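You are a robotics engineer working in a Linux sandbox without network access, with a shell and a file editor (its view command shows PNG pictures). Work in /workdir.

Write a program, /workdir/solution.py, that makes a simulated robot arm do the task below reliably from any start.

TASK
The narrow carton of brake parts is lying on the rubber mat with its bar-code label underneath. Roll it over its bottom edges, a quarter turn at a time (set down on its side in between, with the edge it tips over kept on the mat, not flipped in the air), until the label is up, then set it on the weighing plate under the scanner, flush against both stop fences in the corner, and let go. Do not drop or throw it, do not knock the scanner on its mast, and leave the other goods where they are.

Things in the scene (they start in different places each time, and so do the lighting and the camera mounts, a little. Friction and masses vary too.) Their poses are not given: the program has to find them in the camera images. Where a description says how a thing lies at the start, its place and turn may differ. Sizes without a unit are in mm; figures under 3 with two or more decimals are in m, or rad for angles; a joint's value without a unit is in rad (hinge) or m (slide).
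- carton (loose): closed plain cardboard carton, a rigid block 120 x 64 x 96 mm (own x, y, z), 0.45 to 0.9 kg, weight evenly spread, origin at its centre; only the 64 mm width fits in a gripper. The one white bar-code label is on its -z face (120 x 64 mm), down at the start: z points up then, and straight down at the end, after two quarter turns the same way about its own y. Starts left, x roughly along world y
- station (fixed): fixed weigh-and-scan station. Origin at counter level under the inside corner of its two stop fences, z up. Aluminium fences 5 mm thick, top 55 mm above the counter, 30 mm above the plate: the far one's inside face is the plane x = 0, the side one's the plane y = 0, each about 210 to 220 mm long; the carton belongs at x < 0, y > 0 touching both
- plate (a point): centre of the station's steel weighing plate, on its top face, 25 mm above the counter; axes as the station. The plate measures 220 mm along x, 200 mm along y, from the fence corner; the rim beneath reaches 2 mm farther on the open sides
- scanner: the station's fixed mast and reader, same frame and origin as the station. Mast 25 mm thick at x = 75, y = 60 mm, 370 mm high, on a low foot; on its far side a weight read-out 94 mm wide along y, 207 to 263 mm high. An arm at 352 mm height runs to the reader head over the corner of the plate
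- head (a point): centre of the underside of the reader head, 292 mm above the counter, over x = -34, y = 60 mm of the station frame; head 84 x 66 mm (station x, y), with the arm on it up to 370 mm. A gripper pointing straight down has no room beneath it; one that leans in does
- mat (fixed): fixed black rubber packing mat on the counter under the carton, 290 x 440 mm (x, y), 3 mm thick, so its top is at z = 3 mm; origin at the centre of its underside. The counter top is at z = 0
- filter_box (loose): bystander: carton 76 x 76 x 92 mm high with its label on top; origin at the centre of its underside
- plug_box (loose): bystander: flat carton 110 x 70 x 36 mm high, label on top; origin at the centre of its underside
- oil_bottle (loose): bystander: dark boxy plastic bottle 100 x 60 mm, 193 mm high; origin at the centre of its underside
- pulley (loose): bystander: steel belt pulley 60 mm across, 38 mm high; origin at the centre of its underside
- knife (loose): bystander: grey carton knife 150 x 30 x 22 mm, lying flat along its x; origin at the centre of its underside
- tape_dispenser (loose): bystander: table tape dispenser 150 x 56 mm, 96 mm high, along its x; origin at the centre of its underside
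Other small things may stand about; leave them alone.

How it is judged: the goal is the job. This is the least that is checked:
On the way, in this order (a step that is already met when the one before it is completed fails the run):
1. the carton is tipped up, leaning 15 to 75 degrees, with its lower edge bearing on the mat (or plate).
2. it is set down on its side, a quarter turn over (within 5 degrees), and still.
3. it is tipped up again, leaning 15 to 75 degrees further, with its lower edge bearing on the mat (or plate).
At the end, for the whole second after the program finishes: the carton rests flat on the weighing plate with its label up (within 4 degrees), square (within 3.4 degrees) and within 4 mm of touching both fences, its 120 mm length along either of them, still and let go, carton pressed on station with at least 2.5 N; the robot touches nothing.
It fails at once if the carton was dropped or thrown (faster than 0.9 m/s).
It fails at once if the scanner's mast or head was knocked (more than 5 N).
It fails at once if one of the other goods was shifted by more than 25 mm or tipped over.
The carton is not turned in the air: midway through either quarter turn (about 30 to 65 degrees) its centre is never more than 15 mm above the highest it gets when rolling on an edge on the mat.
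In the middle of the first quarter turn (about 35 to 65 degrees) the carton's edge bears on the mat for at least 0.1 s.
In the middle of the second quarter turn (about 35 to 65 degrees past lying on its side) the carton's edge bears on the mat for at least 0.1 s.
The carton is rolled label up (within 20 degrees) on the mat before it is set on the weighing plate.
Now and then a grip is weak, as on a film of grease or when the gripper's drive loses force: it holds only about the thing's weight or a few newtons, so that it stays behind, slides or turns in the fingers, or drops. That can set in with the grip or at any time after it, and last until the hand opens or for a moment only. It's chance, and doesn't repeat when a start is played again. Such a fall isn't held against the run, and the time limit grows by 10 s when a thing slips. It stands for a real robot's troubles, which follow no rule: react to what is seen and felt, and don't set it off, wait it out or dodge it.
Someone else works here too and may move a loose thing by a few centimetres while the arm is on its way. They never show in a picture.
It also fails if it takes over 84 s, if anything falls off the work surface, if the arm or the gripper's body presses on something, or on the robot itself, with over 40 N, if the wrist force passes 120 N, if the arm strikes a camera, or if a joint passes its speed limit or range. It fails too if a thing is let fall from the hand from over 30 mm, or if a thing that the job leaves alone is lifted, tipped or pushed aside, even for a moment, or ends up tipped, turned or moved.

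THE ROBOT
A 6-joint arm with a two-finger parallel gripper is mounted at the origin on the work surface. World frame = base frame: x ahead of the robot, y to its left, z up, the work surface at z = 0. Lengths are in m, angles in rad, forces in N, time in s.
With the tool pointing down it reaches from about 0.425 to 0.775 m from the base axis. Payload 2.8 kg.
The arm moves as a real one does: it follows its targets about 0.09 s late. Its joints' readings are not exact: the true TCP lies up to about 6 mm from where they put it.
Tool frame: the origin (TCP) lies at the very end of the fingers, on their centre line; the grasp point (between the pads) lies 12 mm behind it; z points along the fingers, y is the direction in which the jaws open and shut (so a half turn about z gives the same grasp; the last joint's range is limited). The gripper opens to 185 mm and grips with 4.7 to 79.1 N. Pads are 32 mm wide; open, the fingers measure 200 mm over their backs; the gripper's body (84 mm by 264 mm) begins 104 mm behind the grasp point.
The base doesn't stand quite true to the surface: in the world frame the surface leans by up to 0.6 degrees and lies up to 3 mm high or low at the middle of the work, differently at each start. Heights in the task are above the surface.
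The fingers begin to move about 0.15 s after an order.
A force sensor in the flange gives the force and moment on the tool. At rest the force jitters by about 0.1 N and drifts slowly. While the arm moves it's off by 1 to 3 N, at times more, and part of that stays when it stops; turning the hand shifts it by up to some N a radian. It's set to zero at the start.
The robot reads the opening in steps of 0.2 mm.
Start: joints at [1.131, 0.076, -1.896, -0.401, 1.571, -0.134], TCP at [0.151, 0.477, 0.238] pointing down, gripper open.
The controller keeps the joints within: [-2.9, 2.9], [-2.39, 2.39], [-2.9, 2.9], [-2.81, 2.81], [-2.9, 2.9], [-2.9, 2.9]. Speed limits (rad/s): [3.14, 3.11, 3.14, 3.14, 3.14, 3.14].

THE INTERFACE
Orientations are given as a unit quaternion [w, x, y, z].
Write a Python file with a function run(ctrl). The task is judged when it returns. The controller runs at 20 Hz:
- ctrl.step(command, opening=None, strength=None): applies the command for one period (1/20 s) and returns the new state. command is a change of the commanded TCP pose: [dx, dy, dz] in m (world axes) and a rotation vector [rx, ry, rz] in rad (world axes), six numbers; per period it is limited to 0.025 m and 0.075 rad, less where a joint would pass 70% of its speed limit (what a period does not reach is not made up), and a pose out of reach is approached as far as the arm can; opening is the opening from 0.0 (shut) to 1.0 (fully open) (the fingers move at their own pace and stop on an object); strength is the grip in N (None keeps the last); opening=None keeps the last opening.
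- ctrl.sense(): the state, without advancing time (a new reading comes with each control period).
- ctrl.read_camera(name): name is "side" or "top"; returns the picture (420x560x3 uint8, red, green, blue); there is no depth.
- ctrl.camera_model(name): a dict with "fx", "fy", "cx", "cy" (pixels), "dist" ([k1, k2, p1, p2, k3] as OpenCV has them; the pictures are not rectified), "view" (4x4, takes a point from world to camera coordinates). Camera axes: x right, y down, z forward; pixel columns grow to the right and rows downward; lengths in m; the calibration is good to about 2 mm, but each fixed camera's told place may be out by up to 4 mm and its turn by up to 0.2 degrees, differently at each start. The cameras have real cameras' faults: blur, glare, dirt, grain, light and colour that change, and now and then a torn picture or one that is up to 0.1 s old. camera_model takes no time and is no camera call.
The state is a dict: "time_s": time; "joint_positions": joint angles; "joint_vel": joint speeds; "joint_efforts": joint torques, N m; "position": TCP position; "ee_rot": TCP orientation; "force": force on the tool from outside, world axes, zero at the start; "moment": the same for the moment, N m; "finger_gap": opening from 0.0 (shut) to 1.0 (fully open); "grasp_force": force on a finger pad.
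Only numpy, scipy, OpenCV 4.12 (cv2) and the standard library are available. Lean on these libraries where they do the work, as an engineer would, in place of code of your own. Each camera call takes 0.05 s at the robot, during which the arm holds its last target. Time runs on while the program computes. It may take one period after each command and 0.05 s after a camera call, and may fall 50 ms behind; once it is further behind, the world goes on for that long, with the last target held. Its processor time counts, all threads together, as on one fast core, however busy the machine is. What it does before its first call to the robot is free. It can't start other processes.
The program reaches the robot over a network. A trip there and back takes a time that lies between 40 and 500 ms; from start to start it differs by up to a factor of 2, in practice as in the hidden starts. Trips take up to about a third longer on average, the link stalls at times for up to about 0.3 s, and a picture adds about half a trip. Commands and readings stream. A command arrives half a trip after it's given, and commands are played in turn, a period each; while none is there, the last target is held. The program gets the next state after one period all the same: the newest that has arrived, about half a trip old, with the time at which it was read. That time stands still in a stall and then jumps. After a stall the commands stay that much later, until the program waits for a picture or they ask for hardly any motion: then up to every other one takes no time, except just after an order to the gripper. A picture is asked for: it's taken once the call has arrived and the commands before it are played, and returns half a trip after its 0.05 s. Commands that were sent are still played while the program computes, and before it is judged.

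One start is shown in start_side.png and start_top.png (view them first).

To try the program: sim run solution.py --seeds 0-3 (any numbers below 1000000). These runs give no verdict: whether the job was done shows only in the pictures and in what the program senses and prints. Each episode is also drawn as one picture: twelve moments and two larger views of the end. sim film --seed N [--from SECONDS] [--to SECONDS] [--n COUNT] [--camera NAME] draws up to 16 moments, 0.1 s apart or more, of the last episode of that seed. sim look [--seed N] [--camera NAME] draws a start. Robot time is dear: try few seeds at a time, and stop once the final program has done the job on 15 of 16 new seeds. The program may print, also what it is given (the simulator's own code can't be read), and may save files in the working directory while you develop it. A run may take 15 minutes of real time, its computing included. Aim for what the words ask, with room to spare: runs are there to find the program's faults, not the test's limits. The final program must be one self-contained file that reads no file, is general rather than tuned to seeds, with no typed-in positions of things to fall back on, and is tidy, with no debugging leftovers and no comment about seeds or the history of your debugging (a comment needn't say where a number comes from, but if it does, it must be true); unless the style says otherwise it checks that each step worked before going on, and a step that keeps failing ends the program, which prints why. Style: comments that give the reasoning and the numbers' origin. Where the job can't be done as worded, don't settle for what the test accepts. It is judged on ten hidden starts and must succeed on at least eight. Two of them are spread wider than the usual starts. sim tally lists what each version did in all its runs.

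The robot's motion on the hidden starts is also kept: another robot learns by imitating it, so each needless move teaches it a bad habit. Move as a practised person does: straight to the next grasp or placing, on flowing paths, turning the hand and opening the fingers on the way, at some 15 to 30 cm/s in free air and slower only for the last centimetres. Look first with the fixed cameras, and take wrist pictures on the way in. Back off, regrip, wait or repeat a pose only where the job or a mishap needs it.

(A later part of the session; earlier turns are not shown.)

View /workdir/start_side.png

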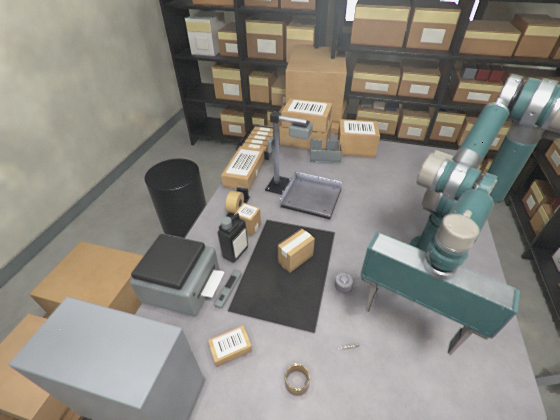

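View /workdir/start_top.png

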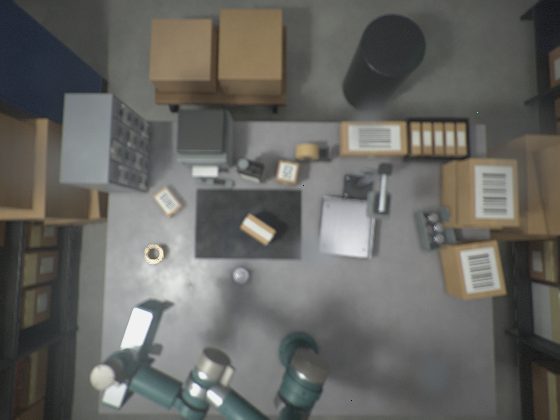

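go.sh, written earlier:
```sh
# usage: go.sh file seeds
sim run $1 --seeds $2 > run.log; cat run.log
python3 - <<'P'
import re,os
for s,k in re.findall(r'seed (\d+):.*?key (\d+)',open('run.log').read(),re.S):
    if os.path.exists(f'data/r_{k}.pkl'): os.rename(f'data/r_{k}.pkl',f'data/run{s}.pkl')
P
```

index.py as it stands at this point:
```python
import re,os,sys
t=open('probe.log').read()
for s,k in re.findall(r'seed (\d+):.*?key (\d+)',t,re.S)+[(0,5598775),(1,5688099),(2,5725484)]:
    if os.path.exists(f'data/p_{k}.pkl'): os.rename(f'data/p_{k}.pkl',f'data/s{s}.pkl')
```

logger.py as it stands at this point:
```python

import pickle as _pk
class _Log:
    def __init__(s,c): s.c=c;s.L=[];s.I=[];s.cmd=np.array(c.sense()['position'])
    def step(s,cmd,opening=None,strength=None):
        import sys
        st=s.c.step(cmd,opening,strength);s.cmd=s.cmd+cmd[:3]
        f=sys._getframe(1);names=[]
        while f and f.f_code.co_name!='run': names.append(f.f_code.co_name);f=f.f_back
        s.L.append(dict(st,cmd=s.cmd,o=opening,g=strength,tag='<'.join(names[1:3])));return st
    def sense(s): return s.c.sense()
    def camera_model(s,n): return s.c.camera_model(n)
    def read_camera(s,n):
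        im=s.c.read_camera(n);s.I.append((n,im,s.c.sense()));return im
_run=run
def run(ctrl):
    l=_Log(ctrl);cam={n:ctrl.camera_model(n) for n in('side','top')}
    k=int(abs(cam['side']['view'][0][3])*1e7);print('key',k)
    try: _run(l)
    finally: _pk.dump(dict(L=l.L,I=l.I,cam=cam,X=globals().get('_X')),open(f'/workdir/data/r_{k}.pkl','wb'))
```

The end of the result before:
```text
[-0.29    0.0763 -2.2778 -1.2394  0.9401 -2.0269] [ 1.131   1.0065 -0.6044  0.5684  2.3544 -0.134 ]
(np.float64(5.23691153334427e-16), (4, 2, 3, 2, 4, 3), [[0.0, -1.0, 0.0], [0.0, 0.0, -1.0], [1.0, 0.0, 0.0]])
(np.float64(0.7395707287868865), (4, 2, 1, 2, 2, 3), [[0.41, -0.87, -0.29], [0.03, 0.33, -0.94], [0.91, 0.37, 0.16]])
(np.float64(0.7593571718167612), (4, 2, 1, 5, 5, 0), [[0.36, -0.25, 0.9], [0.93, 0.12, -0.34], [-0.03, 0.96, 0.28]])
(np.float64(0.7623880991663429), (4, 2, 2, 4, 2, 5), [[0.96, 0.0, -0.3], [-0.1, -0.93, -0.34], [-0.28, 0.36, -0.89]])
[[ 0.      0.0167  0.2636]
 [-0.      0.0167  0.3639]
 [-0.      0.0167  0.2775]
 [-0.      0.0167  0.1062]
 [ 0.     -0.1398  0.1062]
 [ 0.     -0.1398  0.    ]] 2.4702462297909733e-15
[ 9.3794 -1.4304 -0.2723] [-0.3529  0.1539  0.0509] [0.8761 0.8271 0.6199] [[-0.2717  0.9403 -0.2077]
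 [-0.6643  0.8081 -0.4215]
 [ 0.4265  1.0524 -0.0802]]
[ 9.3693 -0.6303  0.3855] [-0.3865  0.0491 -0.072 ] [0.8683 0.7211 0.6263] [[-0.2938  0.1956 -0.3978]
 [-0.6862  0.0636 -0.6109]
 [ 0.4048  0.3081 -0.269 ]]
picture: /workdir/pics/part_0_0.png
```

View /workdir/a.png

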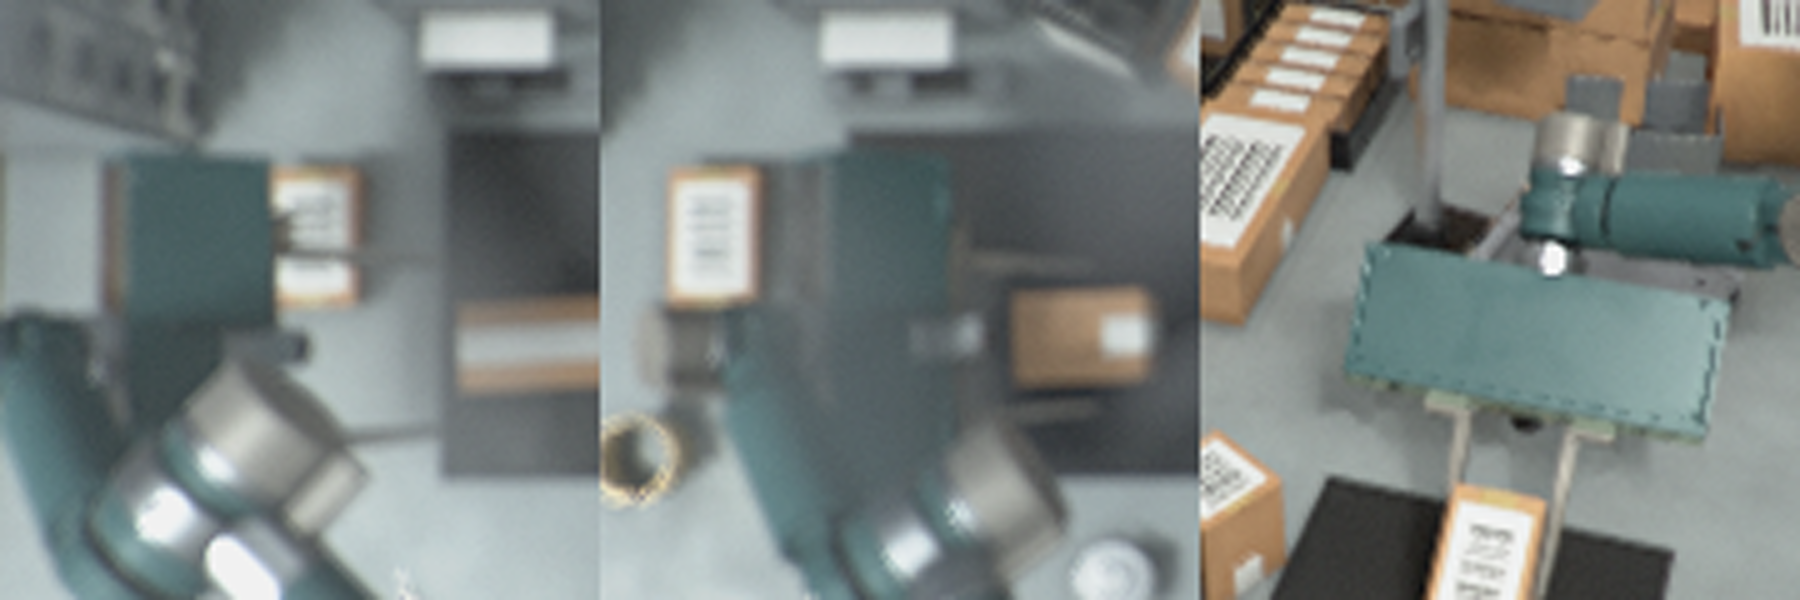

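```bash
cd /workdir; cat > solution.py <<'E'
"""Roll a carton label-up on the mat and seat it in the corner of the weighing station.

The program repeats "look, then do the next thing the carton needs":

* Label down or on end: grip it across its width with the hand leaning back, and swing
  the hand a quarter turn about the carton's leading bottom edge, which is held on the
  mat by force feedback. If the mat ahead is too short, move the carton back first.
* Label up: grip it with the hand leaning away from the scanner, carry it low into the
  station, feel for both fences and the plate, and let go.

A slip or a bump ends the current step: the carton is set down and the next look decides
how to go on.

Things have a pose (x, y, yaw). The hand's pose is (x, y, z, heading, lean): its grasp
point, the level direction square to the jaws, and the tilt of the gripper's body from
upright towards that direction. Units are m, rad, N and s.
"""
import itertools
from dataclasses import dataclass, replace

import cv2
import numpy as np
from scipy.interpolate import BSpline
from scipy.spatial.transform import Rotation

# Sizes from the task description.
LYING = (0.120, 0.064, 0.096)  # the carton along the heading, across it, upwards
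ON_END = LYING[::-1]
WIDTH = LYING[1]
MAT_HALF = np.array([0.145, 0.220])
MAT_TOP = 0.003
PLATE_TOP = 0.025
FULL_GAP = 0.185
TIP = 0.012  # from the grasp point to the TCP
PERIOD = 0.05

# Link lengths, fitted to the joint angles and TCP poses that the robot reports.
SHOULDER = np.array([0.0, 0.0, 0.2636])
UPPER_ARM, FOREARM, SIDE_OFFSET, WRIST_LINK = 0.3639, 0.2775, 0.0668, 0.2124
HAND_LENGTH = 0.2796 - TIP  # from the grasp point to the axis of joint 5

GRIP = 60.0  # several times the 9 N weight, so the mat's reaction does not turn the carton
APPROACH_GAP = 0.120  # 28 mm a side, against up to 15 mm of camera and arm error
REGRIP_GAP = 0.096  # less will do once the jaws have centred the carton
GRIP_RISE = 0.016  # above the centre: the carton hangs stable, the tips pass over the fences
MARGIN = 0.022  # room kept round the hand for the same camera and arm errors
# A quarter turn of the hand is split about evenly round upright. The later choices are
# for tight spots. The second roll ends more upright, as it ends near the reader head.
ROLL_LEANS = {LYING: np.radians([-45, -37, -30]), ON_END: np.radians([-52, -45, -60])}
SHIFT_LEANS = np.radians([-20, 0, 20, 35, 45, 55])
# With this lean and set-back the gripper's body passes 29 mm under the weight read-out.
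PLACE_LEAN, PLACE_SETBACK = np.radians(-52), 0.012
STANDOFF = 0.011  # from the fences and the plate, where touch takes over from sight
TRIES = 4  # for each step of the job
TIME_LIMIT = 84.0

UP = np.array([0.0, 0.0, 1.0])
GREY = (1 / 3, 1 / 3, 1 / 3)  # weights of red, green and blue
CARD_ON_MAT = (1.5, 0.0, -1.0)  # cardboard is both brighter and redder than the mat
CARD_ON_STEEL = (1.0, 0.0, -1.0)  # but only redder than the plate and the counter


class Mishap(Exception):
    """The current step went wrong, and may be tried again."""


class GiveUp(Exception):
    """The job cannot be finished."""


# ---------------------------------------------------------------------------- geometry

def axes(yaw):
    """Rows: forward, left and up for a thing turned by yaw."""
    c, s = np.cos(yaw), np.sin(yaw)
    return np.array([[c, s, 0.0], [-s, c, 0.0], [0.0, 0.0, 1.0]])


def to_world(points, pose):
    return np.asarray(points) @ axes(pose[2]) + [pose[0], pose[1], 0.0]


def to_local(points, pose):
    return (np.asarray(points) - [pose[0], pose[1], 0.0]) @ axes(pose[2]).T


def box_points(low, high, counts=(2, 2, 2)):
    """A lattice that fills a box: by default, its corners."""
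    return np.array(list(itertools.product(*map(np.linspace, low, high, counts))))


def distance(points, boxes):
    """Signed distance of each point from the nearest of the boxes (pose, low, high)."""
    nearest = np.inf
    for pose, low, high in boxes:
        local = to_local(points, pose)
        out = np.maximum(low - local, local - high)
        outside = np.linalg.norm(np.maximum(out, 0), axis=-1)
        nearest = np.minimum(nearest, outside + np.minimum(out.max(axis=-1), 0))
    return nearest


def moved(hand, shift):
    return hand + np.r_[shift, 0.0, 0.0]


def hand_rotation(hand):
    return Rotation.from_euler("ZY", hand[..., 3:] + [0.0, np.pi])


def wrist_joints(path):
    """Centres of joints 5 and 4 for each hand pose of a path."""
    tool = hand_rotation(path).apply(UP)
    outer = path[:, :3] - HAND_LENGTH * tool
    x, y = outer[:, 0], outer[:, 1]
    base = np.arctan2(y, x) - np.arcsin(SIDE_OFFSET / np.hypot(x, y))
    # The link between them lies in the arm's plane, square to the tool.
    link = np.cross(tool, np.c_[-np.sin(base), np.cos(base), 0 * base])
    return outer, outer - WRIST_LINK * link / np.linalg.norm(link, axis=1, keepdims=True)


def stretch(path):
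    """Distance from the shoulder to joint 4, in the arm's plane."""
    return np.sqrt(((wrist_joints(path)[1] - SHOULDER) ** 2).sum(axis=1) - SIDE_OFFSET ** 2)


def curve(*hands, samples=120):
    """A path from the first pose to the last that rounds the corners at those between."""
    degree = min(2, len(hands) - 1)
    knots = np.r_[[0] * degree, np.linspace(0, 1, len(hands) - degree + 1), [1] * degree]
    return BSpline(knots, np.array(hands), degree)(np.linspace(0, 1, samples))


@dataclass
class Carton:
    pose: np.ndarray  # its yaw is the direction in which it rolls
    size: tuple = LYING
    floor: float = MAT_TOP
    pitch: float = 0.0  # not zero only if it was dropped on the plate's rim
    label_up: bool = False

    @property
    def turns_left(self):
        return 1 if self.size == ON_END else 0 if self.label_up else 2

    def footprint(self, counts=(2, 2, 1)):
        x, y = self.size[0] / 2, self.size[1] / 2
        return to_world(box_points((-x, -y, self.floor), (x, y, self.floor), counts), self.pose)

    def grasp(self, lean, setback=0.0):
        point = to_world([-setback, 0, self.floor + self.size[2] / 2 + GRIP_RISE], self.pose)
        return np.r_[point, self.pose[2], lean]

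    def hover(self, grasp):
        """Drawn back from a grasp until the tips, 20 mm lower, are 18 mm over the top."""
        rise = self.floor + self.size[2] + 0.038 - grasp[2]
        return moved(grasp, max(rise, 0) * (UP + np.sin(grasp[4]) * axes(grasp[3])[0]))

    def roll_path(self, grasp, samples=60):
        """The hand's quarter circle about the leading bottom edge."""
        # A pivot 2 mm inside the carton makes small errors press the edge, not lift it.
        edge = to_world([self.size[0] / 2 - 0.002, 0, self.floor], self.pose)
        angles = np.linspace(0, np.pi / 2, samples)
        spoke = Rotation.from_rotvec(np.outer(angles, axes(grasp[3])[1])).apply(grasp[:3] - edge)
        return np.c_[edge + spoke, np.full(samples, grasp[3]), grasp[4] + angles]

    def rolled(self):
        centre = to_world([(self.size[0] + self.size[2]) / 2, 0, 0], self.pose)
        return replace(self, pose=np.r_[centre[:2], self.pose[2]], size=self.size[::-1],
                       label_up=self.size == ON_END)

    def matches(self, other, within):
        error = self.pose - other.pose
        return self.size == other.size and np.hypot(*error[:2]) < within and abs(error[2]) < 0.1


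# ------------------------------------------------------------------------------ vision
# Things are found by matching the edges of a 3-D model to the pictures' gradients.
# A model maps (camera, pose) to edges (start, end, sign) in the thing's own frame;
# sign is +1 if the inside is the brighter side, -1 if the darker, 0 if it may be either.

class Camera:
    def __init__(self, name, model):
        self.name = name
        lens = np.array([[model["fx"], 0, model["cx"]], [0, model["fy"], model["cy"]], [0, 0, 1]])
        self.matrix = lens @ np.asarray(model["view"])[:3]
        self.centre = np.linalg.inv(model["view"])[:3, 3]
        self.maps = cv2.initUndistortRectifyMap(
            lens, np.asarray(model["dist"]), None, lens, (560, 420), cv2.CV_32FC1)

    def project(self, points):
        rays = points @ self.matrix[:, :3].T + self.matrix[:, 3]
        return (rays[..., :2] / rays[..., 2:]).astype(np.float32)

    def correct(self, error):
        """Take out the error (x, y) with which this camera places things."""
        self.matrix[:, 3] += self.matrix[:, :2] @ error


class View:
    """An undistorted picture, and the part of it that the robot does not hide."""

    MIDDLE = np.s_[140:340:4, 180:380:4]  # mostly grey counter in both cameras

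    def __init__(self, camera, picture, hand):
        self.camera = camera
        rgb = cv2.remap(picture, *camera.maps, cv2.INTER_LINEAR).astype(np.float32)
        white = np.median(rgb[self.MIDDLE], axis=(0, 1))
        self.rgb = cv2.transform(rgb, np.diag(1 / (white + 1)))
        self.visible = np.ones(rgb.shape[:2], np.float32)
        outer, inner = wrist_joints(hand[None])
        cube = box_points([-1] * 3, [1] * 3)
        for part in (hand[:3] + hand_rotation(hand).apply(Workspace.BODY),
                     np.r_[outer + 0.035 * cube, inner + 0.05 * cube]):
            hull = cv2.convexHull(camera.project(part))
            cv2.fillConvexPoly(self.visible, hull.round().astype(np.int32), 0)
        self._gradients = {}

    def gradient(self, colour, blur):
        """Per pixel: the gradient's x and y, evened out for contrast, and visibility."""
        if (colour, blur) not in self._gradients:
            plane = cv2.GaussianBlur(cv2.transform(self.rgb, np.array([colour])), (0, 0), blur)
            gx, gy = cv2.Sobel(plane, -1, 1, 0), cv2.Sobel(plane, -1, 0, 1)
            size = cv2.magnitude(gx, gy)
            noise = 3 * float(np.median(size[self.MIDDLE])) + 0.01
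            # Searching, all clear edges count alike; refining, an edge must keep its peak.
            scale = self.visible / (size + noise if blur > 1 else np.sqrt((size + noise) * noise))
            self._gradients[colour, blur] = cv2.merge([gx * scale, gy * scale, self.visible])
        return self._gradients[colour, blur]

    def support(self, model, colour, pose, shifts, blur):
        """For each shift (x, y) of the pose: the edges' response, and their visible share."""
        starts, ends, signs = map(np.array, zip(*model(self.camera, pose)))
        starts, ends = to_world(starts, pose), to_world(ends, pose)
        along = self.camera.project(ends) - self.camera.project(starts)
        lengths = np.linalg.norm(along, axis=1) + 1e-6
        counts = np.ceil(lengths / (3 * blur)).astype(int)
        edge = np.repeat(np.arange(len(counts)), counts)
        share = np.concatenate([(np.arange(n) + 0.5) / n for n in counts])
        points = starts[edge] + share[:, None] * (ends - starts)[edge]
        matrix = self.camera.matrix
        rays = (points @ matrix[:, :3].T + matrix[:, 3]).astype(np.float32)
        offsets = (shifts @ matrix[:, :2].T).astype(np.float32)
        u, v, w = (offsets[:, k, None] + rays[:, k] for k in range(3))
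        found = cv2.remap(self.gradient(colour, blur), u / w, v / w, cv2.INTER_LINEAR)
        across = (found[..., 1] * along[edge, 0] - found[..., 0] * along[edge, 1]) / lengths[edge]
        weights = (lengths / counts / lengths.sum())[edge].astype(np.float32)
        signs = signs[edge].astype(np.float32)
        response = across @ (weights * signs) + np.abs(across) @ (weights * (signs == 0))
        return np.array([response, found[..., 2] @ weights])

    def redness(self, points):
        """How much redder than the counter each visible one of the points is."""
        pixels = self.camera.project(points)[None]
        red, _, blue = cv2.remap(self.rgb, pixels, None, cv2.INTER_LINEAR)[0].T
        shown = cv2.remap(self.visible, pixels, None, cv2.INTER_NEAREST)[0] > 0
        return ((red - blue) / (red + blue + 0.1))[shown]


def outline(corners, camera, pose, sign):
    hull = cv2.convexHull(camera.project(to_world(corners, pose)), returnPoints=False)[:, 0]
    return [(corners[a], corners[b], sign) for a, b in zip(hull, np.roll(hull, -1))]


def mat_model(camera, pose):
    corners = box_points((*-MAT_HALF, MAT_TOP), (*MAT_HALF, MAT_TOP), (2, 2, 1))
    return outline(corners, camera, pose, -1)


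def carton_model(carton):
    half = np.array(carton.size) / 2
    tilt = Rotation.from_euler("y", carton.pitch)
    centre = carton.floor - tilt.apply(box_points(-half, half))[:, 2].min()
    bloom = 0.0015  # a bright thing looks about half a pixel larger all round
    corners = tilt.apply(box_points(-half - bloom, half + bloom)) + centre * UP
    return lambda camera, pose: outline(corners, camera, pose, 1)


def station_model(camera, pose):
    """The foot's size and the heights of rim and head were measured in the pictures."""
    return [((-0.220, 0.000, 0.025), (-0.220, 0.200, 0.025), 0),  # the plate's near edge
            ((-0.215, -0.005, 0.055), (0.000, -0.005, 0.055), 0),  # side fence
            ((0.005, 0.000, 0.055), (0.005, 0.205, 0.055), 0),  # far fence
            ((0.015, 0.120, 0.004), (0.112, 0.120, 0.004), 0),  # the mast's foot
            ((0.112, 0.000, 0.008), (0.112, 0.120, 0.008), 0),
            *outline(box_points((-0.222, 0.202, 0), (0, 0.202, 0.02), (2, 1, 2)), camera, pose, -1),
            *outline(box_points(*Workspace.MAST), camera, pose, 0),
            *outline(box_points((-0.076, 0.027, 0.292), (0.008, 0.093, 0.33)), camera, pose, 0)]


def bottle_model(camera, pose):
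    """The dark body up to its shoulder and the pale label, as measured in the pictures."""
    face = 0.024 * np.sign(to_local(camera.centre, pose)[1])
    body = box_points((-0.044, -0.024, 0), (0.044, 0.024, 0.14))
    label = box_points((-0.036, face, 0.02), (0.036, face, 0.11), (2, 1, 2))
    return outline(body, camera, pose, -1) + outline(label, camera, pose, 1)


def search(views, model, colour, pose, reach, step, blur):
    """The best pose on a grid round the given one, and its score."""
    xs, ys, yaws = (np.arange(-round(r / s), round(r / s) + 1) * s for r, s in zip(reach, step))
    shifts = np.stack(np.meshgrid(xs, ys), axis=-1).reshape(-1, 2)
    scores = []
    for yaw in yaws:
        turned = np.add(pose, (0, 0, yaw))
        response, shown = sum(view.support(model, colour, turned, shifts, blur) for view in views)
        scores.append(response / np.maximum(shown, 0.6))  # a glimpse must not score high
    row, column = np.unravel_index(np.argmax(scores), np.shape(scores))
    return np.add(pose, (*shifts[column], yaws[row])), scores[row][column]


def refine(views, model, colour, pose):
    pose, _ = search(views, model, colour, pose, (0.01, 0.01, 0.08), (0.002, 0.002, 0.04), 0.8)
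    return search(views, model, colour, pose, (0.004, 0.004, 0.021), (5e-4, 5e-4, 0.007), 0.8)[0]


def find(name, views, model, pose, reach, step, blur, least):
    pose, score = search(views, model, GREY, pose, reach, step, blur)
    if score < least:
        raise GiveUp(f"the {name} cannot be found in the pictures")
    return pose


def find_carton(views, guesses, reach, least):
    """The guess that fits best, moved to where it fits; None if none scores enough."""
    fits = []
    for guess in guesses:
        colour = CARD_ON_MAT if guess.floor == MAT_TOP else CARD_ON_STEEL
        pose, score = search(
            views, carton_model(guess), colour, guess.pose, reach, (0.006, 0.006, 0.13), 1.5)
        fits.append((score, guess, colour, pose))
    score, guess, colour, pose = max(fits, key=lambda fit: fit[0])
    if score < least:
        return None
    carton = replace(guess, pose=refine(views, carton_model(guess), colour, pose))
    return replace(carton, label_up=carton.size == LYING and label_contrast(views, carton) > 0)


def label_contrast(views, carton):
    """Positive if the label is on top, negative if the packing tape is.

    The tape is narrow and runs from end to end; the label is wide and stops short.
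    """
    def redness(x, y, counts):
        top = carton.floor + carton.size[2]
        points = to_world(box_points((-x, -y, top), (x, y, top), counts), carton.pose)
        values = np.concatenate([view.redness(points) for view in views])
        return values.mean() if values.size else 0.0

    return redness(0.054, 0.006, (2, 3, 1)) - redness(0.03, 0.019, (7, 2, 1))


# ---------------------------------------------------------------------------- planning

def first_clear(options, spare):
    """The first option with room to spare, or else the roomiest, and the room it has."""
    best = None, -np.inf
    for option in options:
        room = spare(option)
        if room > best[1]:
            best = option, room
        if room >= 0:
            break
    return best


class Workspace:
    """Chooses grasps and paths that keep the hand clear of what stands about."""

    # In the tool's axes, from the grasp point. The body's depth and the camera bracket
    # on its leading face are estimated from the pictures.
    BODY = box_points((-0.042, -0.132, -0.2), (0.042, 0.132, -0.104), (3, 9, 4))
    BRACKET = box_points((-0.08, -0.015, -0.14), (-0.08, 0.015, -0.095), (1, 2, 2))
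    MAST = (0.0625, 0.0475, 0.01), (0.0875, 0.0725, 0.37)

    def __init__(self, mat, station, bottle):
        self.mat, self.station = mat, station
        self.plate = [(station, (-0.222, 0, 0), (0, 0.202, PLATE_TOP))]
        self.fences = [(station, (0, 0, 0), (0.005, 0.22, 0.055)),
                       (station, (-0.22, -0.005, 0), (0, 0, 0.055))]
        far = MAT_HALF[0]
        self.obstacles = [
            (station, *self.MAST),
            (station, (-0.076, 0.027, 0.292), (0.0875, 0.093, 0.37)),  # reader head and arm
            (station, (0.085, 0.013, 0.207), (0.12, 0.107, 0.263)),  # weight read-out
            (bottle, (-0.05, -0.03, 0), (0.05, 0.03, 0.193)),
            # Beyond the mat come first the low goods, 96 mm at most, then the printer.
            (mat, (far + 0.025, -0.35, 0), (1, 1, 0.096)),
            (mat, (far + 0.1, 0, 0), (1, 1, 0.16)),
            ((0, 0, 0), (-0.09, -0.09, 0), (0.09, 0.09, 0.36))]  # the robot's own base

    def spare(self, path):
        """The least room beyond MARGIN that hand and wrist have; negative if too little."""
        path = np.atleast_2d(path)
        hand = np.r_[self.BODY, self.BRACKET] @ hand_rotation(path).inv().as_matrix()
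        outer, inner = wrist_joints(path)
        # The wrist as a chain of balls, from the cap of joint 6 to joint 4.
        cap = outer - 0.055 * hand_rotation(path).apply(UP)
        balls = np.concatenate([cap[None], np.linspace(outer, inner, 5)])
        radii = np.array([[0.042], [0.045], [0.045], [0.045], [0.05], [0.065]])
        room = min(distance(hand + path[:, None, :3], self.obstacles).min(),
                   (distance(balls, self.obstacles) - radii).min())
        # The last 20 mm of stretch straighten the elbow by 30 degrees: stay out of them.
        slack = UPPER_ARM + FOREARM - 0.02 - stretch(path).max()
        return min(room - MARGIN, slack)

    def overhang(self, carton):
        return (np.abs(to_local(carton.footprint(), self.mat)[:, :2]) - MAT_HALF).max()

    def roll_lean(self, carton):
        """The lean from which to roll the carton where it is, and the room to spare."""
        return first_clear(ROLL_LEANS[carton.size],
                           lambda lean: self.spare(carton.roll_path(carton.grasp(lean), 7)))

    def lane_spare(self, carton, border):
        """Room for the rolls still to come, if each is to land `border` inside the mat."""
        room = np.inf
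        while carton.turns_left:
            landed = carton.rolled()
            room = min(room, -border - self.overhang(landed),
                       distance(landed.footprint(), self.plate).min() - 0.02 - border)
            if room > -MARGIN:
                room = min(room, self.roll_lean(carton)[1] - border / 2)
            carton = landed
        return room

    def grasp_spare(self, carton, grasp):
        return self.spare(np.linspace(carton.hover(grasp), grasp, 3))

    def plan_roll(self, carton):
        """The grasp; where to move the carton first, or None; whether that grasp can roll it."""
        # Each test is a little easier than the one before it (20 mm inside the mat when
        # moving the carton, 0 at the first roll, -12 at the second), so that a few
        # millimetres of drift never call for a second move.
        border = 0.0 if carton.turns_left == 2 else -0.012
        if self.overhang(carton) < 0.02 and self.lane_spare(carton, border) >= 0:
            grasp = carton.grasp(self.roll_lean(carton)[0])
            if self.grasp_spare(carton, grasp) >= border / 2:
                return grasp, None, True

        spots = to_world(box_points((-0.08, -0.04, 0), (0.06, 0.14, 0), (8, 10, 1)), self.mat)
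        spots = sorted(spots[:, :2], key=lambda spot: np.hypot(*(spot - carton.pose[:2])))
        starts = (Carton(np.r_[spot, self.mat[2] - np.pi / 2], carton.size) for spot in spots)
        start, lane_room = first_clear(starts, lambda start: self.lane_spare(start, 0.02))

        def spare(option):
            lean, setback, rolls = option
            grasp, end = carton.grasp(lean, setback), start.grasp(lean, setback)
            return min(self.grasp_spare(carton, grasp), self.spare(np.linspace(grasp, end, 5)),
                       self.spare(start.roll_path(end, 7)) if rolls else np.inf)

        options = [(lean, 0.0, True) for lean in ROLL_LEANS[carton.size]]
        options += [(lean, -0.03 * np.sin(lean), False) for lean in SHIFT_LEANS]
        (lean, setback, rolls), room = first_clear(options, spare)
        self.require(min(room, lane_room), "roll the carton")
        return carton.grasp(lean, setback), start, rolls

    def plan_pick(self, carton):
        grasp = carton.grasp(PLACE_LEAN, PLACE_SETBACK)
        return grasp

    def on_plate(self, gap):
        """The carton lengthwise along the far fence, `gap` from both fences."""
        centre = to_world([-WIDTH / 2 - gap, LYING[0] / 2 + gap, 0], self.station)
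        return Carton(np.r_[centre[:2], self.station[2] - np.pi / 2], floor=PLATE_TOP, label_up=True)

    def plan_carry(self, carton, grasp, target):
        """A short path to just above the target. It is low, so that a slip does no harm."""
        end = moved(carried(carton, grasp, target), STANDOFF * UP)
        lifted = moved(grasp, (end[2] - grasp[2]) * UP)
        bottom = carton.footprint((9, 5, 1))
        # The curve is at full height after half its run-up, 15 mm before the plate.
        run_up = 2 * np.clip(distance(bottom, self.plate).min() - 0.015, 0.001, 0.05)
        bottom = hand_rotation(grasp).inv().apply(bottom - grasp[:3])

        def length(via):
            return np.hypot(*(via - grasp[:2])) + np.hypot(*(via - end[:2]))

        def path(via, samples):
            leg = np.r_[via, end[2:]] - lifted
            share = run_up / max(np.hypot(*leg[:2]), 2 * run_up)
            return curve(grasp, lifted, lifted + share * leg, lifted + leg, end, samples=samples)

        def spare(via):
            hands = path(via, 20)[3:]
            swept = bottom @ hand_rotation(hands).inv().as_matrix() + hands[:, None, :3]
            gaps = distance(swept, self.fences).min(axis=1)
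            # No path can have more room than its two ends have.
            wanted = np.clip(np.linalg.norm(hands[:, :2] - end[:2], axis=1) / 6, 0.009, 0.018)
            return min((gaps - np.minimum(wanted, gaps[0] - 0.001)).min(),
                       self.spare(hands) - tightest)

        tightest = min(self.spare([grasp, end]) - 0.001, 0)
        vias = to_world(box_points((-0.2, 0.08, 0), (-0.05, 0.43, 0), (6, 8, 1)), self.station)
        vias = [(grasp[:2] + end[:2]) / 2, *sorted(vias[:, :2], key=length)]
        via, room = first_clear(vias, spare)
        self.require(room + tightest, "carry the carton into the station")
        return path(via, 120)

    @staticmethod
    def require(room, purpose):
        if room < -0.6 * MARGIN:
            raise GiveUp(f"there is no room to {purpose}")


def carried(carton, grasp, target):
    """Where the hand is once it has taken the carton, held at `grasp`, to the target."""
    # The jaws square the carton up and centre it, whatever the cameras said.
    ahead = (grasp[:2] - carton.pose[:2]) @ axes(grasp[3])[0, :2]
    point = to_world([ahead, 0, grasp[2] - carton.floor + target.floor], target.pose)
    return np.r_[point, target.pose[2], grasp[4]]


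# ------------------------------------------------------------------------------ motion

class Arm:
    # Yielding, in m per N and period. Against the measured stiffness of 11 N/mm this
    # settles in about 0.25 s, as fast as the 0.15 to 0.2 s of lag allows.
    GIVE = 2e-5

    def __init__(self, ctrl):
        self.ctrl = ctrl
        self.state = ctrl.sense()
        self.fresh = True  # false while the link stalls
        self._tcp, self._rotation = np.array(self.state["position"]), self.rotation
        jaws = self.rotation.apply([0, 1, 0])
        self.hand = np.r_[self._tcp - TIP * self.rotation.apply(UP),
                          np.arctan2(-jaws[0], jaws[1]), 0.0]
        self._free_readings = []
        self._offset = np.zeros(3)
        self._zero = self._reading()

    @property
    def rotation(self):
        return Rotation.from_quat(np.roll(self.state["ee_rot"], -1))

    @property
    def gap(self):
        return self.state["finger_gap"] * FULL_GAP

    @property
    def holding(self):
        return abs(self.gap - WIDTH) < 0.004

    @property
    def force(self):
        """The outside force on the hand, the carton's weight included."""
        rotation, force, _ = self._reading()
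        return force - self._zero[1] - (rotation - self._zero[0]) @ self._offset

    @property
    def load(self):
        """The weight on a leaning hand, from the moment, which is quieter than the force."""
        lever = 0.22 * np.sin(self.hand[4])  # the sensor is about 0.22 m from the grasp point
        return -(self._reading()[2] - self._zero[2]) / lever

    def _reading(self):
        rotation = self.rotation.as_matrix()
        return rotation, np.array(self.state["force"]), rotation[:, 1] @ self.state["moment"]

    def tare(self):
        """Zero the empty hand's readings.

        The sensor's error is mostly a vector that turns with the hand. It is fitted to
        the readings from free moves, so that the zero holds through a roll.
        """
        rotations, forces, _ = map(np.array, zip(*self._free_readings))
        self._offset = np.linalg.lstsq((rotations - rotations.mean(axis=0)).reshape(-1, 3),
                                       (forces - forces.mean(axis=0)).ravel(), rcond=0.2)[0]
        # The mean of the last 0.8 s evens out the jolts of starting and stopping.
        self._zero = rotations[-16:].mean(axis=0), forces[-16:].mean(axis=0), self._reading()[2]

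    def step(self, hand=None, gap=None):
        if hand is not None:
            self.hand = hand
        rotation = hand_rotation(self.hand)
        tcp = self.hand[:3] + TIP * rotation.apply(UP)
        command = np.r_[tcp - self._tcp, (rotation * self._rotation.inv()).as_rotvec()]
        before = self.state["time_s"]
        if gap is None:
            self.state = self.ctrl.step(command)
        else:
            self.state = self.ctrl.step(command, gap / FULL_GAP, GRIP)
        self.fresh = self.state["time_s"] > before
        self._tcp, self._rotation = tcp, rotation

    def wait_for(self, condition, seconds):
        for _ in range(round(seconds / PERIOD)):
            if condition():
                return True
            self.step()
        return False

    @staticmethod
    def timed(path, speed=0.28, turn_rate=1.15, end_speed=0.28):
        """One pose per period along the path, eased in and out.

        The rates stay well under the controller's limits (0.5 m/s, 1.5 rad/s, 2.2 rad/s
        at a joint), because it drops whatever it cannot do within a period.
        """
        elbow = np.arccos(np.clip((stretch(path) ** 2 - UPPER_ARM ** 2 - FOREARM ** 2)
                                  / (2 * UPPER_ARM * FOREARM), -1, 1))
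        steps = np.diff(path, axis=0)
        lengths = np.linalg.norm(steps[:, :3], axis=1)
        speeds = np.minimum(speed, end_speed + 5 * np.cumsum(lengths[::-1])[::-1])
        durations = np.max([lengths / speeds, np.linalg.norm(steps[:, 3:], axis=1) / turn_rate,
                            np.abs(np.diff(elbow)) / 1.4], axis=0)
        times = np.r_[0, np.cumsum(durations + 1e-9)]
        pace = np.convolve(np.ones(int(times[-1] / PERIOD) + 1), np.hanning(9)[1:-1])
        ticks = np.cumsum(pace) / pace.sum() * times[-1]
        return np.transpose([np.interp(ticks, times, column) for column in path.T])

    def move(self, *hands, guarded=True, **pace):
        """Move the empty hand."""
        poses = self.timed(curve(self.hand, *hands), **pace)
        for index, hand in enumerate(poses):
            self.step(hand)
            if guarded and np.linalg.norm(self.force) > 18:
                # The reading is some four periods old: go back to before the touch.
                for earlier in poses[index::-1][:7]:
                    self.step(earlier)
                raise Mishap("the empty hand touched something")
            self._free_readings.append(self._reading())

    def carry(self, path, **pace):
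        """Move the carton through the air, as long as its weight is felt and nothing else."""
        doubts = 0
        for hand in self.timed(path, **pace):
            self.step(hand)
            if not self.holding:
                raise Mishap("the carton slipped out of the fingers")
            height = self.state["position"][2] + TIP * np.cos(hand[4])
            if not self.fresh or height < path[0, 2] + 0.008:
                continue
            # 2.2 N is half the lightest carton; an upright hand has no lever to feel it with.
            light = abs(hand[4]) > 0.5 and self.load < 2.2
            doubts = doubts + 1 if light or np.hypot(*self.force[:2]) > 12 else 0
            if doubts == 2:
                raise Mishap("the carton slipped or caught on something")

    def roll(self, path):
        """Follow the arc, yielding so that the edge bears on the mat and does not skid."""
        press = 7.0 * UP  # on top of the weight: twice the sensor's error in motion
        give = self.GIVE * np.array([0.6, 0.6, 1.2])
        shift = np.zeros(3)
        for hand in self.timed(path, turn_rate=0.8):
            if self.fresh:
                shift += give * (self.force - press)
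            self.step(moved(hand, shift))
            if not self.holding:
                raise Mishap("the carton slipped out of the fingers")
            if np.linalg.norm(self.force) > 50:
                raise Mishap("the carton jammed while rolling")

    def set_down(self, depth, keep=np.zeros(3)):
        """Lower the hand until the carton bears; `depth` is how far down that should be.

        `keep` is a sideways force to hold meanwhile.
        """
        expected = self.hand[2] - depth
        while self.force[2] < 1.5 + np.linalg.norm(keep) / 2:  # the fences' friction lifts too
            if self.hand[2] < expected - 0.018 or not self.holding:
                return False
            speed = 0.03 if self.hand[2] > expected + 0.004 else 0.012
            shift = self.GIVE * (self.force - keep) * [1, 1, 0] - speed * PERIOD * UP
            self.step(moved(self.hand, shift * self.fresh))
        return True

    def seat(self, normals, push):
        """Feel for two fences at once until both push back steadily along their normals."""
        start = self.hand
        since_touch = np.full(2, np.inf)
        steady = 0
        for _ in range(round(6 / PERIOD)):
            if not self.fresh:
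                self.step()
                continue
            felt = normals @ self.force
            touching = felt > 0.55 * push
            since_touch = np.where(touching, 0, since_touch + PERIOD)
            # Friction on one fence feels like the other, but only while pressing hard.
            steady = steady + 1 if touching.all() and felt.max() < 2 * felt.min() else 0
            if steady == 4:
                return
            # At 14 mm/s the lag costs under 3 mm of overrun, which the arm's give absorbs.
            advance = np.where(since_touch > 0.3, 0.014 * PERIOD, self.GIVE * (push - felt))
            self.step(moved(self.hand, -advance @ normals))
            if not self.holding or (normals @ (start - self.hand)[:3]).max() > STANDOFF + 0.022:
                break
        for hand in self.timed(curve(self.hand, start), speed=0.08):
            self.step(hand)
        raise Mishap("the fences were not felt")

    def release(self):
        self.step(gap=REGRIP_GAP)
        if not self.wait_for(lambda: self.gap > WIDTH + 0.004, 2.0):
            raise GiveUp("the gripper does not open")


# ----------------------------------------------------------------------------- the job

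class Job:
    def __init__(self, ctrl):
        self.ctrl = ctrl
        self.cameras = [Camera(name, ctrl.camera_model(name)) for name in ("top", "side")]
        self.arm = Arm(ctrl)
        self.space, self.carton = self.survey()

    def views(self, cameras=None, repeats=1):
        """Take pictures; the median of several removes grain and torn rows."""
        views = []
        for camera in cameras or self.cameras:
            pictures = [self.ctrl.read_camera(camera.name) for _ in range(repeats)]
            picture = np.sort(pictures, axis=0)[repeats // 2] if repeats > 1 else pictures[0]
            views.append(View(camera, picture, self.arm.hand))
        return views

    def survey(self):
        """Find everything while the arm is out of the way."""
        views = self.views(repeats=3)
        # The mat is sought to the robot's left and the station to its right, within reach.
        mat = find("mat", views, mat_model, (0.55, 0.2, 0),
                   (0.15, 0.2, 0.15), (0.01, 0.01, 0.05), blur=2, least=0.35)
        # Each camera is a few millimetres out. The mat's long, sharp edges show by how
        # much they differ, and both are shifted to their mean.
        mats = [refine([view], mat_model, GREY, mat) for view in views]
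        mat = np.mean(mats, axis=0)
        for camera, seen in zip(self.cameras, mats):
            camera.correct((seen - mat)[:2])
        station = find("station", views, station_model, (0.58, -0.33, 0),
                       (0.18, 0.17, 0.42), (0.007, 0.007, 0.06), blur=1.5, least=0.25)
        station = refine(views, station_model, GREY, station)
        # The bottle is the only one of the goods that is tall enough to meet the hand.
        beyond = to_world([MAT_HALF[0] + 0.13, -0.03, 0], mat)
        bottle = find("oil bottle", views, bottle_model, (*beyond[:2], 0),
                      (0.13, 0.2, 1.5), (0.008, 0.008, 0.2), blur=1.5, least=0.1)
        carton = find_carton(views, [Carton(mat - (0, 0, np.pi / 2))], (*MAT_HALF, 1.0), 0.45)
        if carton is None:
            raise GiveUp("the carton cannot be found on the mat")
        return Workspace(mat, station, bottle), replace(carton, label_up=False)

    def look(self, expected, cameras=None):
        """Update the carton's pose. Anything unexpected gets a second, wider look."""
        seen = find_carton(self.views(cameras), [expected], (0.05, 0.05, 0.26), 0.55)
        if seen and seen.matches(expected, 0.015):
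            self.carton = replace(seen, label_up=expected.label_up)
        else:
            self.look_around()

    def look_around(self):
        """Find the carton near the hand, whichever way it has come to rest."""
        near = np.r_[self.arm.hand[:2], self.space.mat[2] - np.pi / 2]
        guesses = [Carton(near, LYING), Carton(near, ON_END)]
        if self.carton.label_up:
            guesses += [Carton(near, floor=PLATE_TOP), Carton(near, floor=0.0),
                        Carton(near, floor=0.0, pitch=-0.3), Carton(near, ON_END, PLATE_TOP)]
        seen = find_carton(self.views(), guesses, (0.1, 0.16, 0.8), 0.55)
        if seen is None:
            self.stand_clear()
            seen = find_carton(self.views(repeats=3), guesses, (0.15, 0.22, 1.5), 0.35)
        if seen is None:
            raise GiveUp("the carton is lost from sight, or lies so that it cannot be gripped")
        self.carton = seen

    def stand_clear(self):
        """Get the hand out of both cameras' lines of sight: high over the mat's near side."""
        aside = to_world([-0.05, 0.15, 0.2], self.space.mat)
        self.arm.move(self.carton.hover(self.arm.hand), np.r_[aside, self.arm.hand[3], -0.5])

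    def astride(self, grasp):
        """Whether the open fingers are already on either side of the carton."""
        ahead, aside, above = axes(grasp[3]) @ (self.arm.hand - grasp)[:3]
        skew = abs(self.arm.hand[3] - grasp[3])
        return abs(ahead) < 0.06 and abs(aside) < 0.014 and -0.03 < above < 0.05 and skew < 0.15

    def take(self, plan):
        """Grip the carton as plan(carton) says, and return that plan."""
        arm = self.arm
        chosen = plan(self.carton)
        if self.astride(chosen[0]):
            arm.move(chosen[0])
        else:
            arm.step(gap=APPROACH_GAP)
            way_out = self.carton.hover(arm.hand)
            low = way_out[2] > arm.hand[2]
            arm.move(*[way_out] * (2 * low), self.carton.hover(chosen[0]), guarded=low)
            # Someone may have moved the carton meanwhile. The hand hides it from the side.
            before = self.carton
            self.look(before, self.cameras[:1] if chosen[0][4] < -0.5 else None)
            if self.carton.matches(before, 0.006):
                self.carton = before
                arm.move(chosen[0], speed=0.18, end_speed=0.06)
            else:
                chosen = plan(self.carton)
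                arm.move(*[self.carton.hover(chosen[0])] * 2, chosen[0], speed=0.18, end_speed=0.06)
        arm.step(gap=0.0)
        for _ in range(4):  # the arm comes to rest before the fingers touch
            arm.step()
        arm.tare()
        if not arm.wait_for(lambda: arm.holding and arm.state["grasp_force"] > 2, 1.2):
            raise Mishap("the fingers did not close on the carton's width")
        return chosen

    def quarter_turn(self):
        arm = self.arm
        grasp, start, rolls = self.take(self.space.plan_roll)
        if start is not None:
            end, lift = carried(self.carton, grasp, start), 0.014 * UP
            top = moved(end, lift + (self.carton.floor - start.floor) * UP)
            arm.carry(curve(grasp, moved(grasp, lift), top, moved(end, 0.004 * UP)), speed=0.18)
            self.carton = start
            if not arm.set_down(0.004):
                raise Mishap("the mat was not felt")
        expected = self.carton
        if rolls:
            arm.roll(self.carton.roll_path(arm.hand))
            expected = self.carton.rolled()
        arm.release()
        self.look(expected)

    def place(self):
        """Seat the carton in the corner, and tell whether it is seen there afterwards."""
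        arm, space = self.arm, self.space
        grasp, = self.take(lambda carton: (space.plan_pick(carton),))
        # A carton picked off the rim is askew in the hand: it is first laid flat on the plate.
        askew = self.carton.floor < PLATE_TOP and (
            self.carton.pitch or distance(self.carton.footprint(), space.plate).min() < -0.002)
        target = space.on_plate(0.04 if askew else STANDOFF)
        arm.carry(space.plan_carry(self.carton, grasp, target), speed=0.24, end_speed=0.03)
        self.carton = target
        if askew:
            arm.set_down(STANDOFF)
            arm.release()
            self.look(target)
            return False
        normals = axes(space.station[2])[:2] * [[-1], [1]]
        push = 7.0  # twice the sensor's error, and too little to turn the carton in the grip
        arm.seat(normals, push)
        if not arm.set_down(STANDOFF, keep=push * normals.sum(axis=0)):
            raise Mishap("the plate was not felt")
        arm.release()
        self.carton = goal = space.on_plate(0.0)
        arm.move(goal.hover(arm.hand), speed=0.2)
        self.look(goal)
        return self.carton.label_up and self.carton.matches(goal, 0.01)

    def recover(self):
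        """Put the carton down if it is still held, let go, and see where it is."""
        arm = self.arm
        if arm.holding:
            arm.set_down(arm.hand[2] - (MAT_TOP + LYING[2] / 2 + GRIP_RISE))
        arm.release()
        arm.wait_for(lambda: arm.gap > REGRIP_GAP - 0.002, 1.0)
        self.look_around()

    def finish(self):
        tries = [0, 0, 0]
        while True:
            stage = self.carton.turns_left
            tries[stage] += 1
            name = ("placing", "the second quarter turn", "the first quarter turn")[stage]
            if tries[stage] > TRIES:
                raise GiveUp(f"{name} failed {TRIES} times")
            if self.arm.state["time_s"] > TIME_LIMIT - 8:  # about what a step takes
                raise GiveUp(f"no time is left for {name}")
            try:
                if stage:
                    self.quarter_turn()
                elif self.place():
                    return
            except Mishap as mishap:
                print(f"During {name}, {mishap}.")
                self.recover()


def run(ctrl):
    cv2.setNumThreads(1)  # the time of all threads counts
    try:
        Job(ctrl).finish()
        print("Done: the carton lies label up against both fences.")
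    except (GiveUp, Mishap) as reason:
        print(f"Stopped: {reason}.")
E
cat > dbg.py <<'E'

_X=[]
np.set_printoptions(precision=3,suppress=True,linewidth=200)
_S=[];_search=search
def search(*a):
    r=_search(*a)
    if a[-1]>1:_S.append(round(float(r[1]),2))
    return r
_fc=find_carton
def find_carton(views,guesses,reach,least):
    c=_fc(views,guesses,reach,least)
    print(' see',len(views),_S,c and (c.pose,((c.pose-guesses[0].pose)*1e3).round(),c.size[2],c.floor,c.pitch,round(float(label_contrast(views,c)),2)));_S.clear()
    _X.append(([(v.camera.name,v.camera.matrix,(v.rgb*110).clip(0,255).astype('uint8'),v.visible>0) for v in views],[vars(g) for g in guesses],c and vars(c)))
    return c
_pr=Workspace.plan_roll
def _p(s,c):
    r=_pr(s,c);print(' plan lean %.0f'%np.degrees(r[0][4]),r[1] and r[1].pose,r[2]);return r
Workspace.plan_roll=_p
_rq=Workspace.require
def _r(room,p):
    if room<0:print(' TIGHT',p,room)
    _rq(room,p)
Workspace.require=staticmethod(_r)
_st=Arm.step;_F=[]
def _s(s,*a,**k):
    _st(s,*a,**k);_F.append(np.r_[axes(s.hand[3])@s.force,s.state['grasp_force'],s.load if abs(s.hand[4])>.1 else 0])
Arm.step=_s
def _wrap(n):
    f=getattr(Arm,n)
    def g(s,*a,**k):
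        _F.clear();h=s.hand;t=s.state['time_s']
        try: return f(s,*a,**k)
        finally:
            F=np.array(_F or [np.zeros(5)]);m=' %s t%.1f+%.1f max%s grip%.0f'%(n,t,s.state['time_s']-t,np.abs(F[:,:3]).max(0).round(),F[:,3].min())
            if n=='roll': print(m,'shift',(axes(h[3])@(s.hand-a[0][-1])[:3]*1e3).round(1),'Fz',F[2::4,2].round())
            elif n=='carry': print(m,'load',F[2::3,4].round(1))
            else: print(m,'went',(axes(h[3])@(s.hand-h)[:3]*1e3).round(1),'endF',F[-1,:3].round(1))
    setattr(Arm,n,g)
for _n in('roll','carry','seat','set_down'):_wrap(_n)
E
sed -i "s/'<'.join(names\[1:3\])/'<'.join([n for n in names if n not in('step','_s','g')][:2])/" logger.py
cat > dev.sh <<'E'
cat solution.py dbg.py $2 logger.py > dev.py; bash go.sh dev.py $1 | sed 's/array//g; s/(forces smoothed.*limit)//' | grep -v -E "^  printed|key "
E
cat > off.py <<'E'
import pickle,time
exec(open('solution.py').read()+open('dbg.py').read())
cv2.setNumThreads(1)
class C:
    def __init__(s,d): s.d=d;s.i=0
    def sense(s): return s.d['s0']
    def camera_model(s,n): return s.d['cam'][n]
    def read_camera(s,n): s.i+=1;return s.d['img'][n][s.i%3]
for s in range(24):
    t=time.process_time();j=Job(C(pickle.load(open(f'data/s{s}.pkl','rb'))));t1=time.process_time();c=j.carton;w=j.space;T=[]
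    while c.turns_left:
        t2=time.process_time();g,st,r=w.plan_roll(c);c=st or c;T.append(time.process_time()-t2)
        if r:c=c.rolled()
    g=w.plan_pick(c);t2=time.process_time();p=w.plan_carry(c,g,w.on_plate(STANDOFF));T.append(time.process_time()-t2)
    print(s,'%.2f'%(t1-t),np.array(T),w.station,w.obstacles[3][0],'%.3f %.3f'%(w.spare(g),w.spare(p)))
E
OMP_NUM_THREADS=1 python3 off.py | sed 's/array//g'
```

```text
 see 2 [0.66, 0.43, 0.38, 0.84] (([ 0.483,  0.329, -1.51 ]), ([-34., 117.,  61.]), 0.096, 0.003, 0.0, -0.18)
 plan lean -45 None True
 plan lean -52 None True
0 0.74 [0.008 0.005 0.009] [ 0.589 -0.386 -0.187] [0.735 0.198 1.   ] 0.040 0.005
 see 2 [0.7, 0.44, 0.34, 0.88] (([ 0.464,  0.162, -1.675]), ([ -48.,  -53., -104.]), 0.096, 0.003, 0.0, -0.16)
 plan lean -45 [ 0.473  0.295 -1.571] True
 plan lean -52 None True
1 0.80 [0.198 0.005 0.022] [ 0.61  -0.311  0.187] [0.708 0.201 1.   ] 0.029 0.012
 see 2 [0.7, 0.45, 0.3, 0.84] (([ 0.522,  0.338, -1.297]), ([  0., 124., 274.]), 0.096, 0.003, 0.0, -0.19)
 plan lean -45 [ 0.501  0.334 -1.571] True
 plan lean -52 None True
2 0.83 [0.03  0.005 0.006] [ 0.597 -0.394  0.   ] [0.716 0.192 1.4  ] 0.029 0.003
 see 2 [0.68, 0.43, 0.31, 0.82] (([ 0.511,  0.196, -1.661]), ([ -4., -14., -90.]), 0.096, 0.003, 0.0, -0.21)
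 plan lean -45 [ 0.495  0.29  -1.571] True
 plan lean -60 None True
3 0.67 [0.317 0.017 0.037] [ 0.624 -0.263  0.034] [0.718 0.196 1.   ] 0.017 -0.001
 see 2 [0.7, 0.44, 0.28, 0.75] (([ 0.425,  0.308, -1.748]), ([ -89.,   97., -177.]), 0.096, 0.003, 0.0, -0.19)
 plan lean -45 [ 0.434  0.311 -1.571] True
 plan lean -52 None True
4 0.69 [0.015 0.006 0.006] [ 0.539 -0.315 -0.154] [0.853 0.125 1.4  ] 0.096 0.012
 see 2 [0.71, 0.46, 0.37, 0.83] (([ 0.448,  0.287, -1.401]), ([-68.,  76., 170.]), 0.096, 0.003, 0.0, -0.08)
 plan lean -45 None True
 plan lean -52 None True
5 0.77 [0.011 0.008 0.05 ] [ 0.524 -0.298  0.12 ] [0.767 0.173 1.   ] 0.070 0.012
 see 2 [0.67, 0.45, 0.35, 0.77] (([ 0.467,  0.347, -1.564]), ([-48., 138.,   7.]), 0.096, 0.003, 0.0, -0.19)
 plan lean -45 None True
 plan lean -52 None True
6 0.75 [0.008 0.005 0.029] [ 0.502 -0.255 -0.034] [0.711 0.188 1.   ] 0.047 0.012
 see 2 [0.7, 0.51, 0.39, 0.84] (([ 0.533,  0.209, -1.531]), ([17., -1., 40.]), 0.096, 0.003, 0.0, -0.17)
 plan lean -45 [ 0.516  0.29  -1.571] True
 plan lean -52 None True
7 0.87 [0.197 0.006 0.005] [ 0.584 -0.351 -0.106] [ 0.727  0.204 -1.6  ] 0.016 0.003
 see 2 [0.7, 0.46, 0.37, 0.83] (([ 0.515,  0.236, -1.675]), ([   0.,   27., -104.]), 0.096, 0.003, 0.0, -0.18)
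 plan lean -45 [ 0.515  0.288 -1.571] True
 plan lean -52 None True
8 0.83 [0.103 0.005 0.031] [ 0.526 -0.354 -0.033] [0.758 0.17  1.   ] 0.016 0.012
 see 2 [0.63, 0.43, 0.34, 0.76] (([ 0.425,  0.15 , -1.427]), ([-93., -66., 144.]), 0.096, 0.003, 0.0, -0.12)
 plan lean -45 [ 0.438  0.295 -1.571] True
 plan lean -52 None True
9 0.63 [0.143 0.005 0.005] [ 0.645 -0.287 -0.126] [0.729 0.193 1.2  ] 0.091 0.006
 see 2 [0.67, 0.43, 0.29, 0.82] (([ 0.528,  0.317, -1.065]), ([ 13., 104., 506.]), 0.096, 0.003, 0.0, -0.17)
 plan lean -45 [ 0.515  0.313 -1.571] True
 plan lean -52 None True
10 0.67 [0.026 0.005 0.052] [ 0.636 -0.286 -0.127] [0.734 0.199 1.4  ] 0.016 -0.000
 see 2 [0.64, 0.33, 0.36, 0.84] (([ 0.58 ,  0.303, -1.748]), ([  66.,   92., -177.]), 0.096, 0.003, 0.0, -0.08)
 plan lean -30 [ 0.515  0.311 -1.571] True
 plan lean -52 None True
11 0.82 [0.176 0.005 0.033] [ 0.485 -0.403 -0.18 ] [0.726 0.197 1.2  ] 0.011 0.011
 see 2 [0.73, 0.53, 0.32, 0.82] (([ 0.437,  0.167, -1.671]), ([ -79.,  -46., -104.]), 0.096, 0.003, 0.0, -0.18)
 plan lean -45 [ 0.436  0.293 -1.567] True
 plan lean -52 None True
12 0.71 [0.15  0.006 0.005] [ 0.584 -0.307 -0.146] [0.72  0.216 0.8  ] 0.073 0.012
 see 2 [0.73, 0.47, 0.41, 0.82] (([ 0.532,  0.248, -1.647]), ([ 16.,  36., -76.]), 0.096, 0.003, 0.0, -0.16)
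 plan lean -37 [ 0.495  0.292 -1.571] True
 plan lean -52 None True
13 0.68 [0.155 0.005 0.031] [ 0.526 -0.316 -0.027] [0.726 0.166 1.   ] 0.025 0.012
 see 2 [0.63, 0.43, 0.35, 0.77] (([ 0.51 ,  0.32 , -1.801]), ([  -4.,  108., -234.]), 0.096, 0.003, 0.0, -0.18)
 plan lean -37 [ 0.514  0.312 -1.567] True
 plan lean -52 None True
14 0.62 [0.02  0.005 0.005] [ 0.652 -0.27   0.106] [0.757 0.215 0.6  ] 0.016 0.012
 see 2 [0.67, 0.48, 0.3, 0.79] (([ 0.584,  0.204, -1.921]), ([  71.,  -10., -350.]), 0.096, 0.003, 0.0, -0.19)
 TIGHT roll the carton -0.001098068839120482
 plan lean 55 [ 0.512  0.294 -1.571] False
 plan lean -45 None True
 plan lean -52 None True
15 0.66 [0.236 0.008 0.005 0.021] [ 0.573 -0.351 -0.113] [0.731 0.2   1.   ] 0.013 0.000
 see 2 [0.73, 0.51, 0.27, 0.82] (([ 0.457,  0.181, -1.264]), ([-60., -26., 307.]), 0.096, 0.003, 0.0, -0.18)
 plan lean -45 [ 0.457  0.287 -1.571] True
 plan lean -52 None True
16 0.77 [0.171 0.005 0.005] [ 0.582 -0.368 -0.074] [0.728 0.185 1.   ] 0.065 0.012
 see 2 [0.72, 0.44, 0.4, 0.81] (([ 0.503,  0.27 , -1.817]), ([ -11.,   59., -246.]), 0.096, 0.003, 0.0, -0.19)
 plan lean -45 None True
 plan lean -52 None True
17 0.75 [0.007 0.005 0.005] [ 0.559 -0.348 -0.053] [0.749 0.19  0.8  ] 0.052 0.012
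 see 2 [0.73, 0.48, 0.28, 0.82] (([ 0.47 ,  0.274, -1.115]), ([-46.,  60., 456.]), 0.096, 0.003, 0.0, -0.17)
 plan lean -45 [ 0.476  0.294 -1.571] True
 plan lean -52 None True
18 0.59 [0.029 0.005 0.006] [ 0.491 -0.339 -0.18 ] [0.871 0.16  1.   ] 0.056 0.012
 see 2 [0.69, 0.48, 0.34, 0.83] (([ 0.461,  0.204, -1.422]), ([-57.,  -9., 149.]), 0.096, 0.003, 0.0, -0.18)
 plan lean -45 [ 0.459  0.312 -1.571] True
 plan lean -60 None True
19 0.64 [0.288 0.012 0.005] [ 0.504 -0.262 -0.173] [0.722 0.199 1.4  ] 0.072 0.012
 see 2 [0.67, 0.44, 0.36, 0.81] (([ 0.55 ,  0.206, -1.221]), ([ 33.,  -2., 350.]), 0.096, 0.003, 0.0, -0.18)
 plan lean -45 [ 0.517  0.288 -1.571] True
 plan lean -52 None True
20 0.59 [0.189 0.005 0.036] [ 0.507 -0.33   0.007] [0.752 0.178 0.8  ] 0.016 0.012
 see 2 [0.71, 0.49, 0.43, 0.76] (([ 0.43 ,  0.244, -1.741]), ([ -84.,   30., -170.]), 0.096, 0.003, 0.0, -0.15)
 plan lean -45 [ 0.434  0.294 -1.571] True
 plan lean -52 None True
21 0.61 [0.036 0.005 0.005] [ 0.585 -0.397 -0.147] [0.733 0.168 0.8  ] 0.089 0.012
 see 2 [0.63, 0.46, 0.36, 0.82] (([ 0.439,  0.291, -1.091]), ([-74.,  80., 480.]), 0.096, 0.003, 0.0, -0.18)
 plan lean -45 None True
 plan lean -60 None True
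22 0.65 [0.012 0.012 0.039] [ 0.651 -0.263  0.   ] [0.732 0.205 0.8  ] 0.037 0.009
 see 2 [0.69, 0.42, 0.33, 0.81] (([ 0.546,  0.215, -1.517]), ([32.,  6., 54.]), 0.096, 0.003, 0.0, -0.18)
 plan lean -37 [ 0.514  0.289 -1.571] True
 plan lean -52 None True
23 0.67 [0.185 0.005 0.057] [ 0.622 -0.325 -0.134] [0.726 0.211 1.4  ] 0.016 0.006
```

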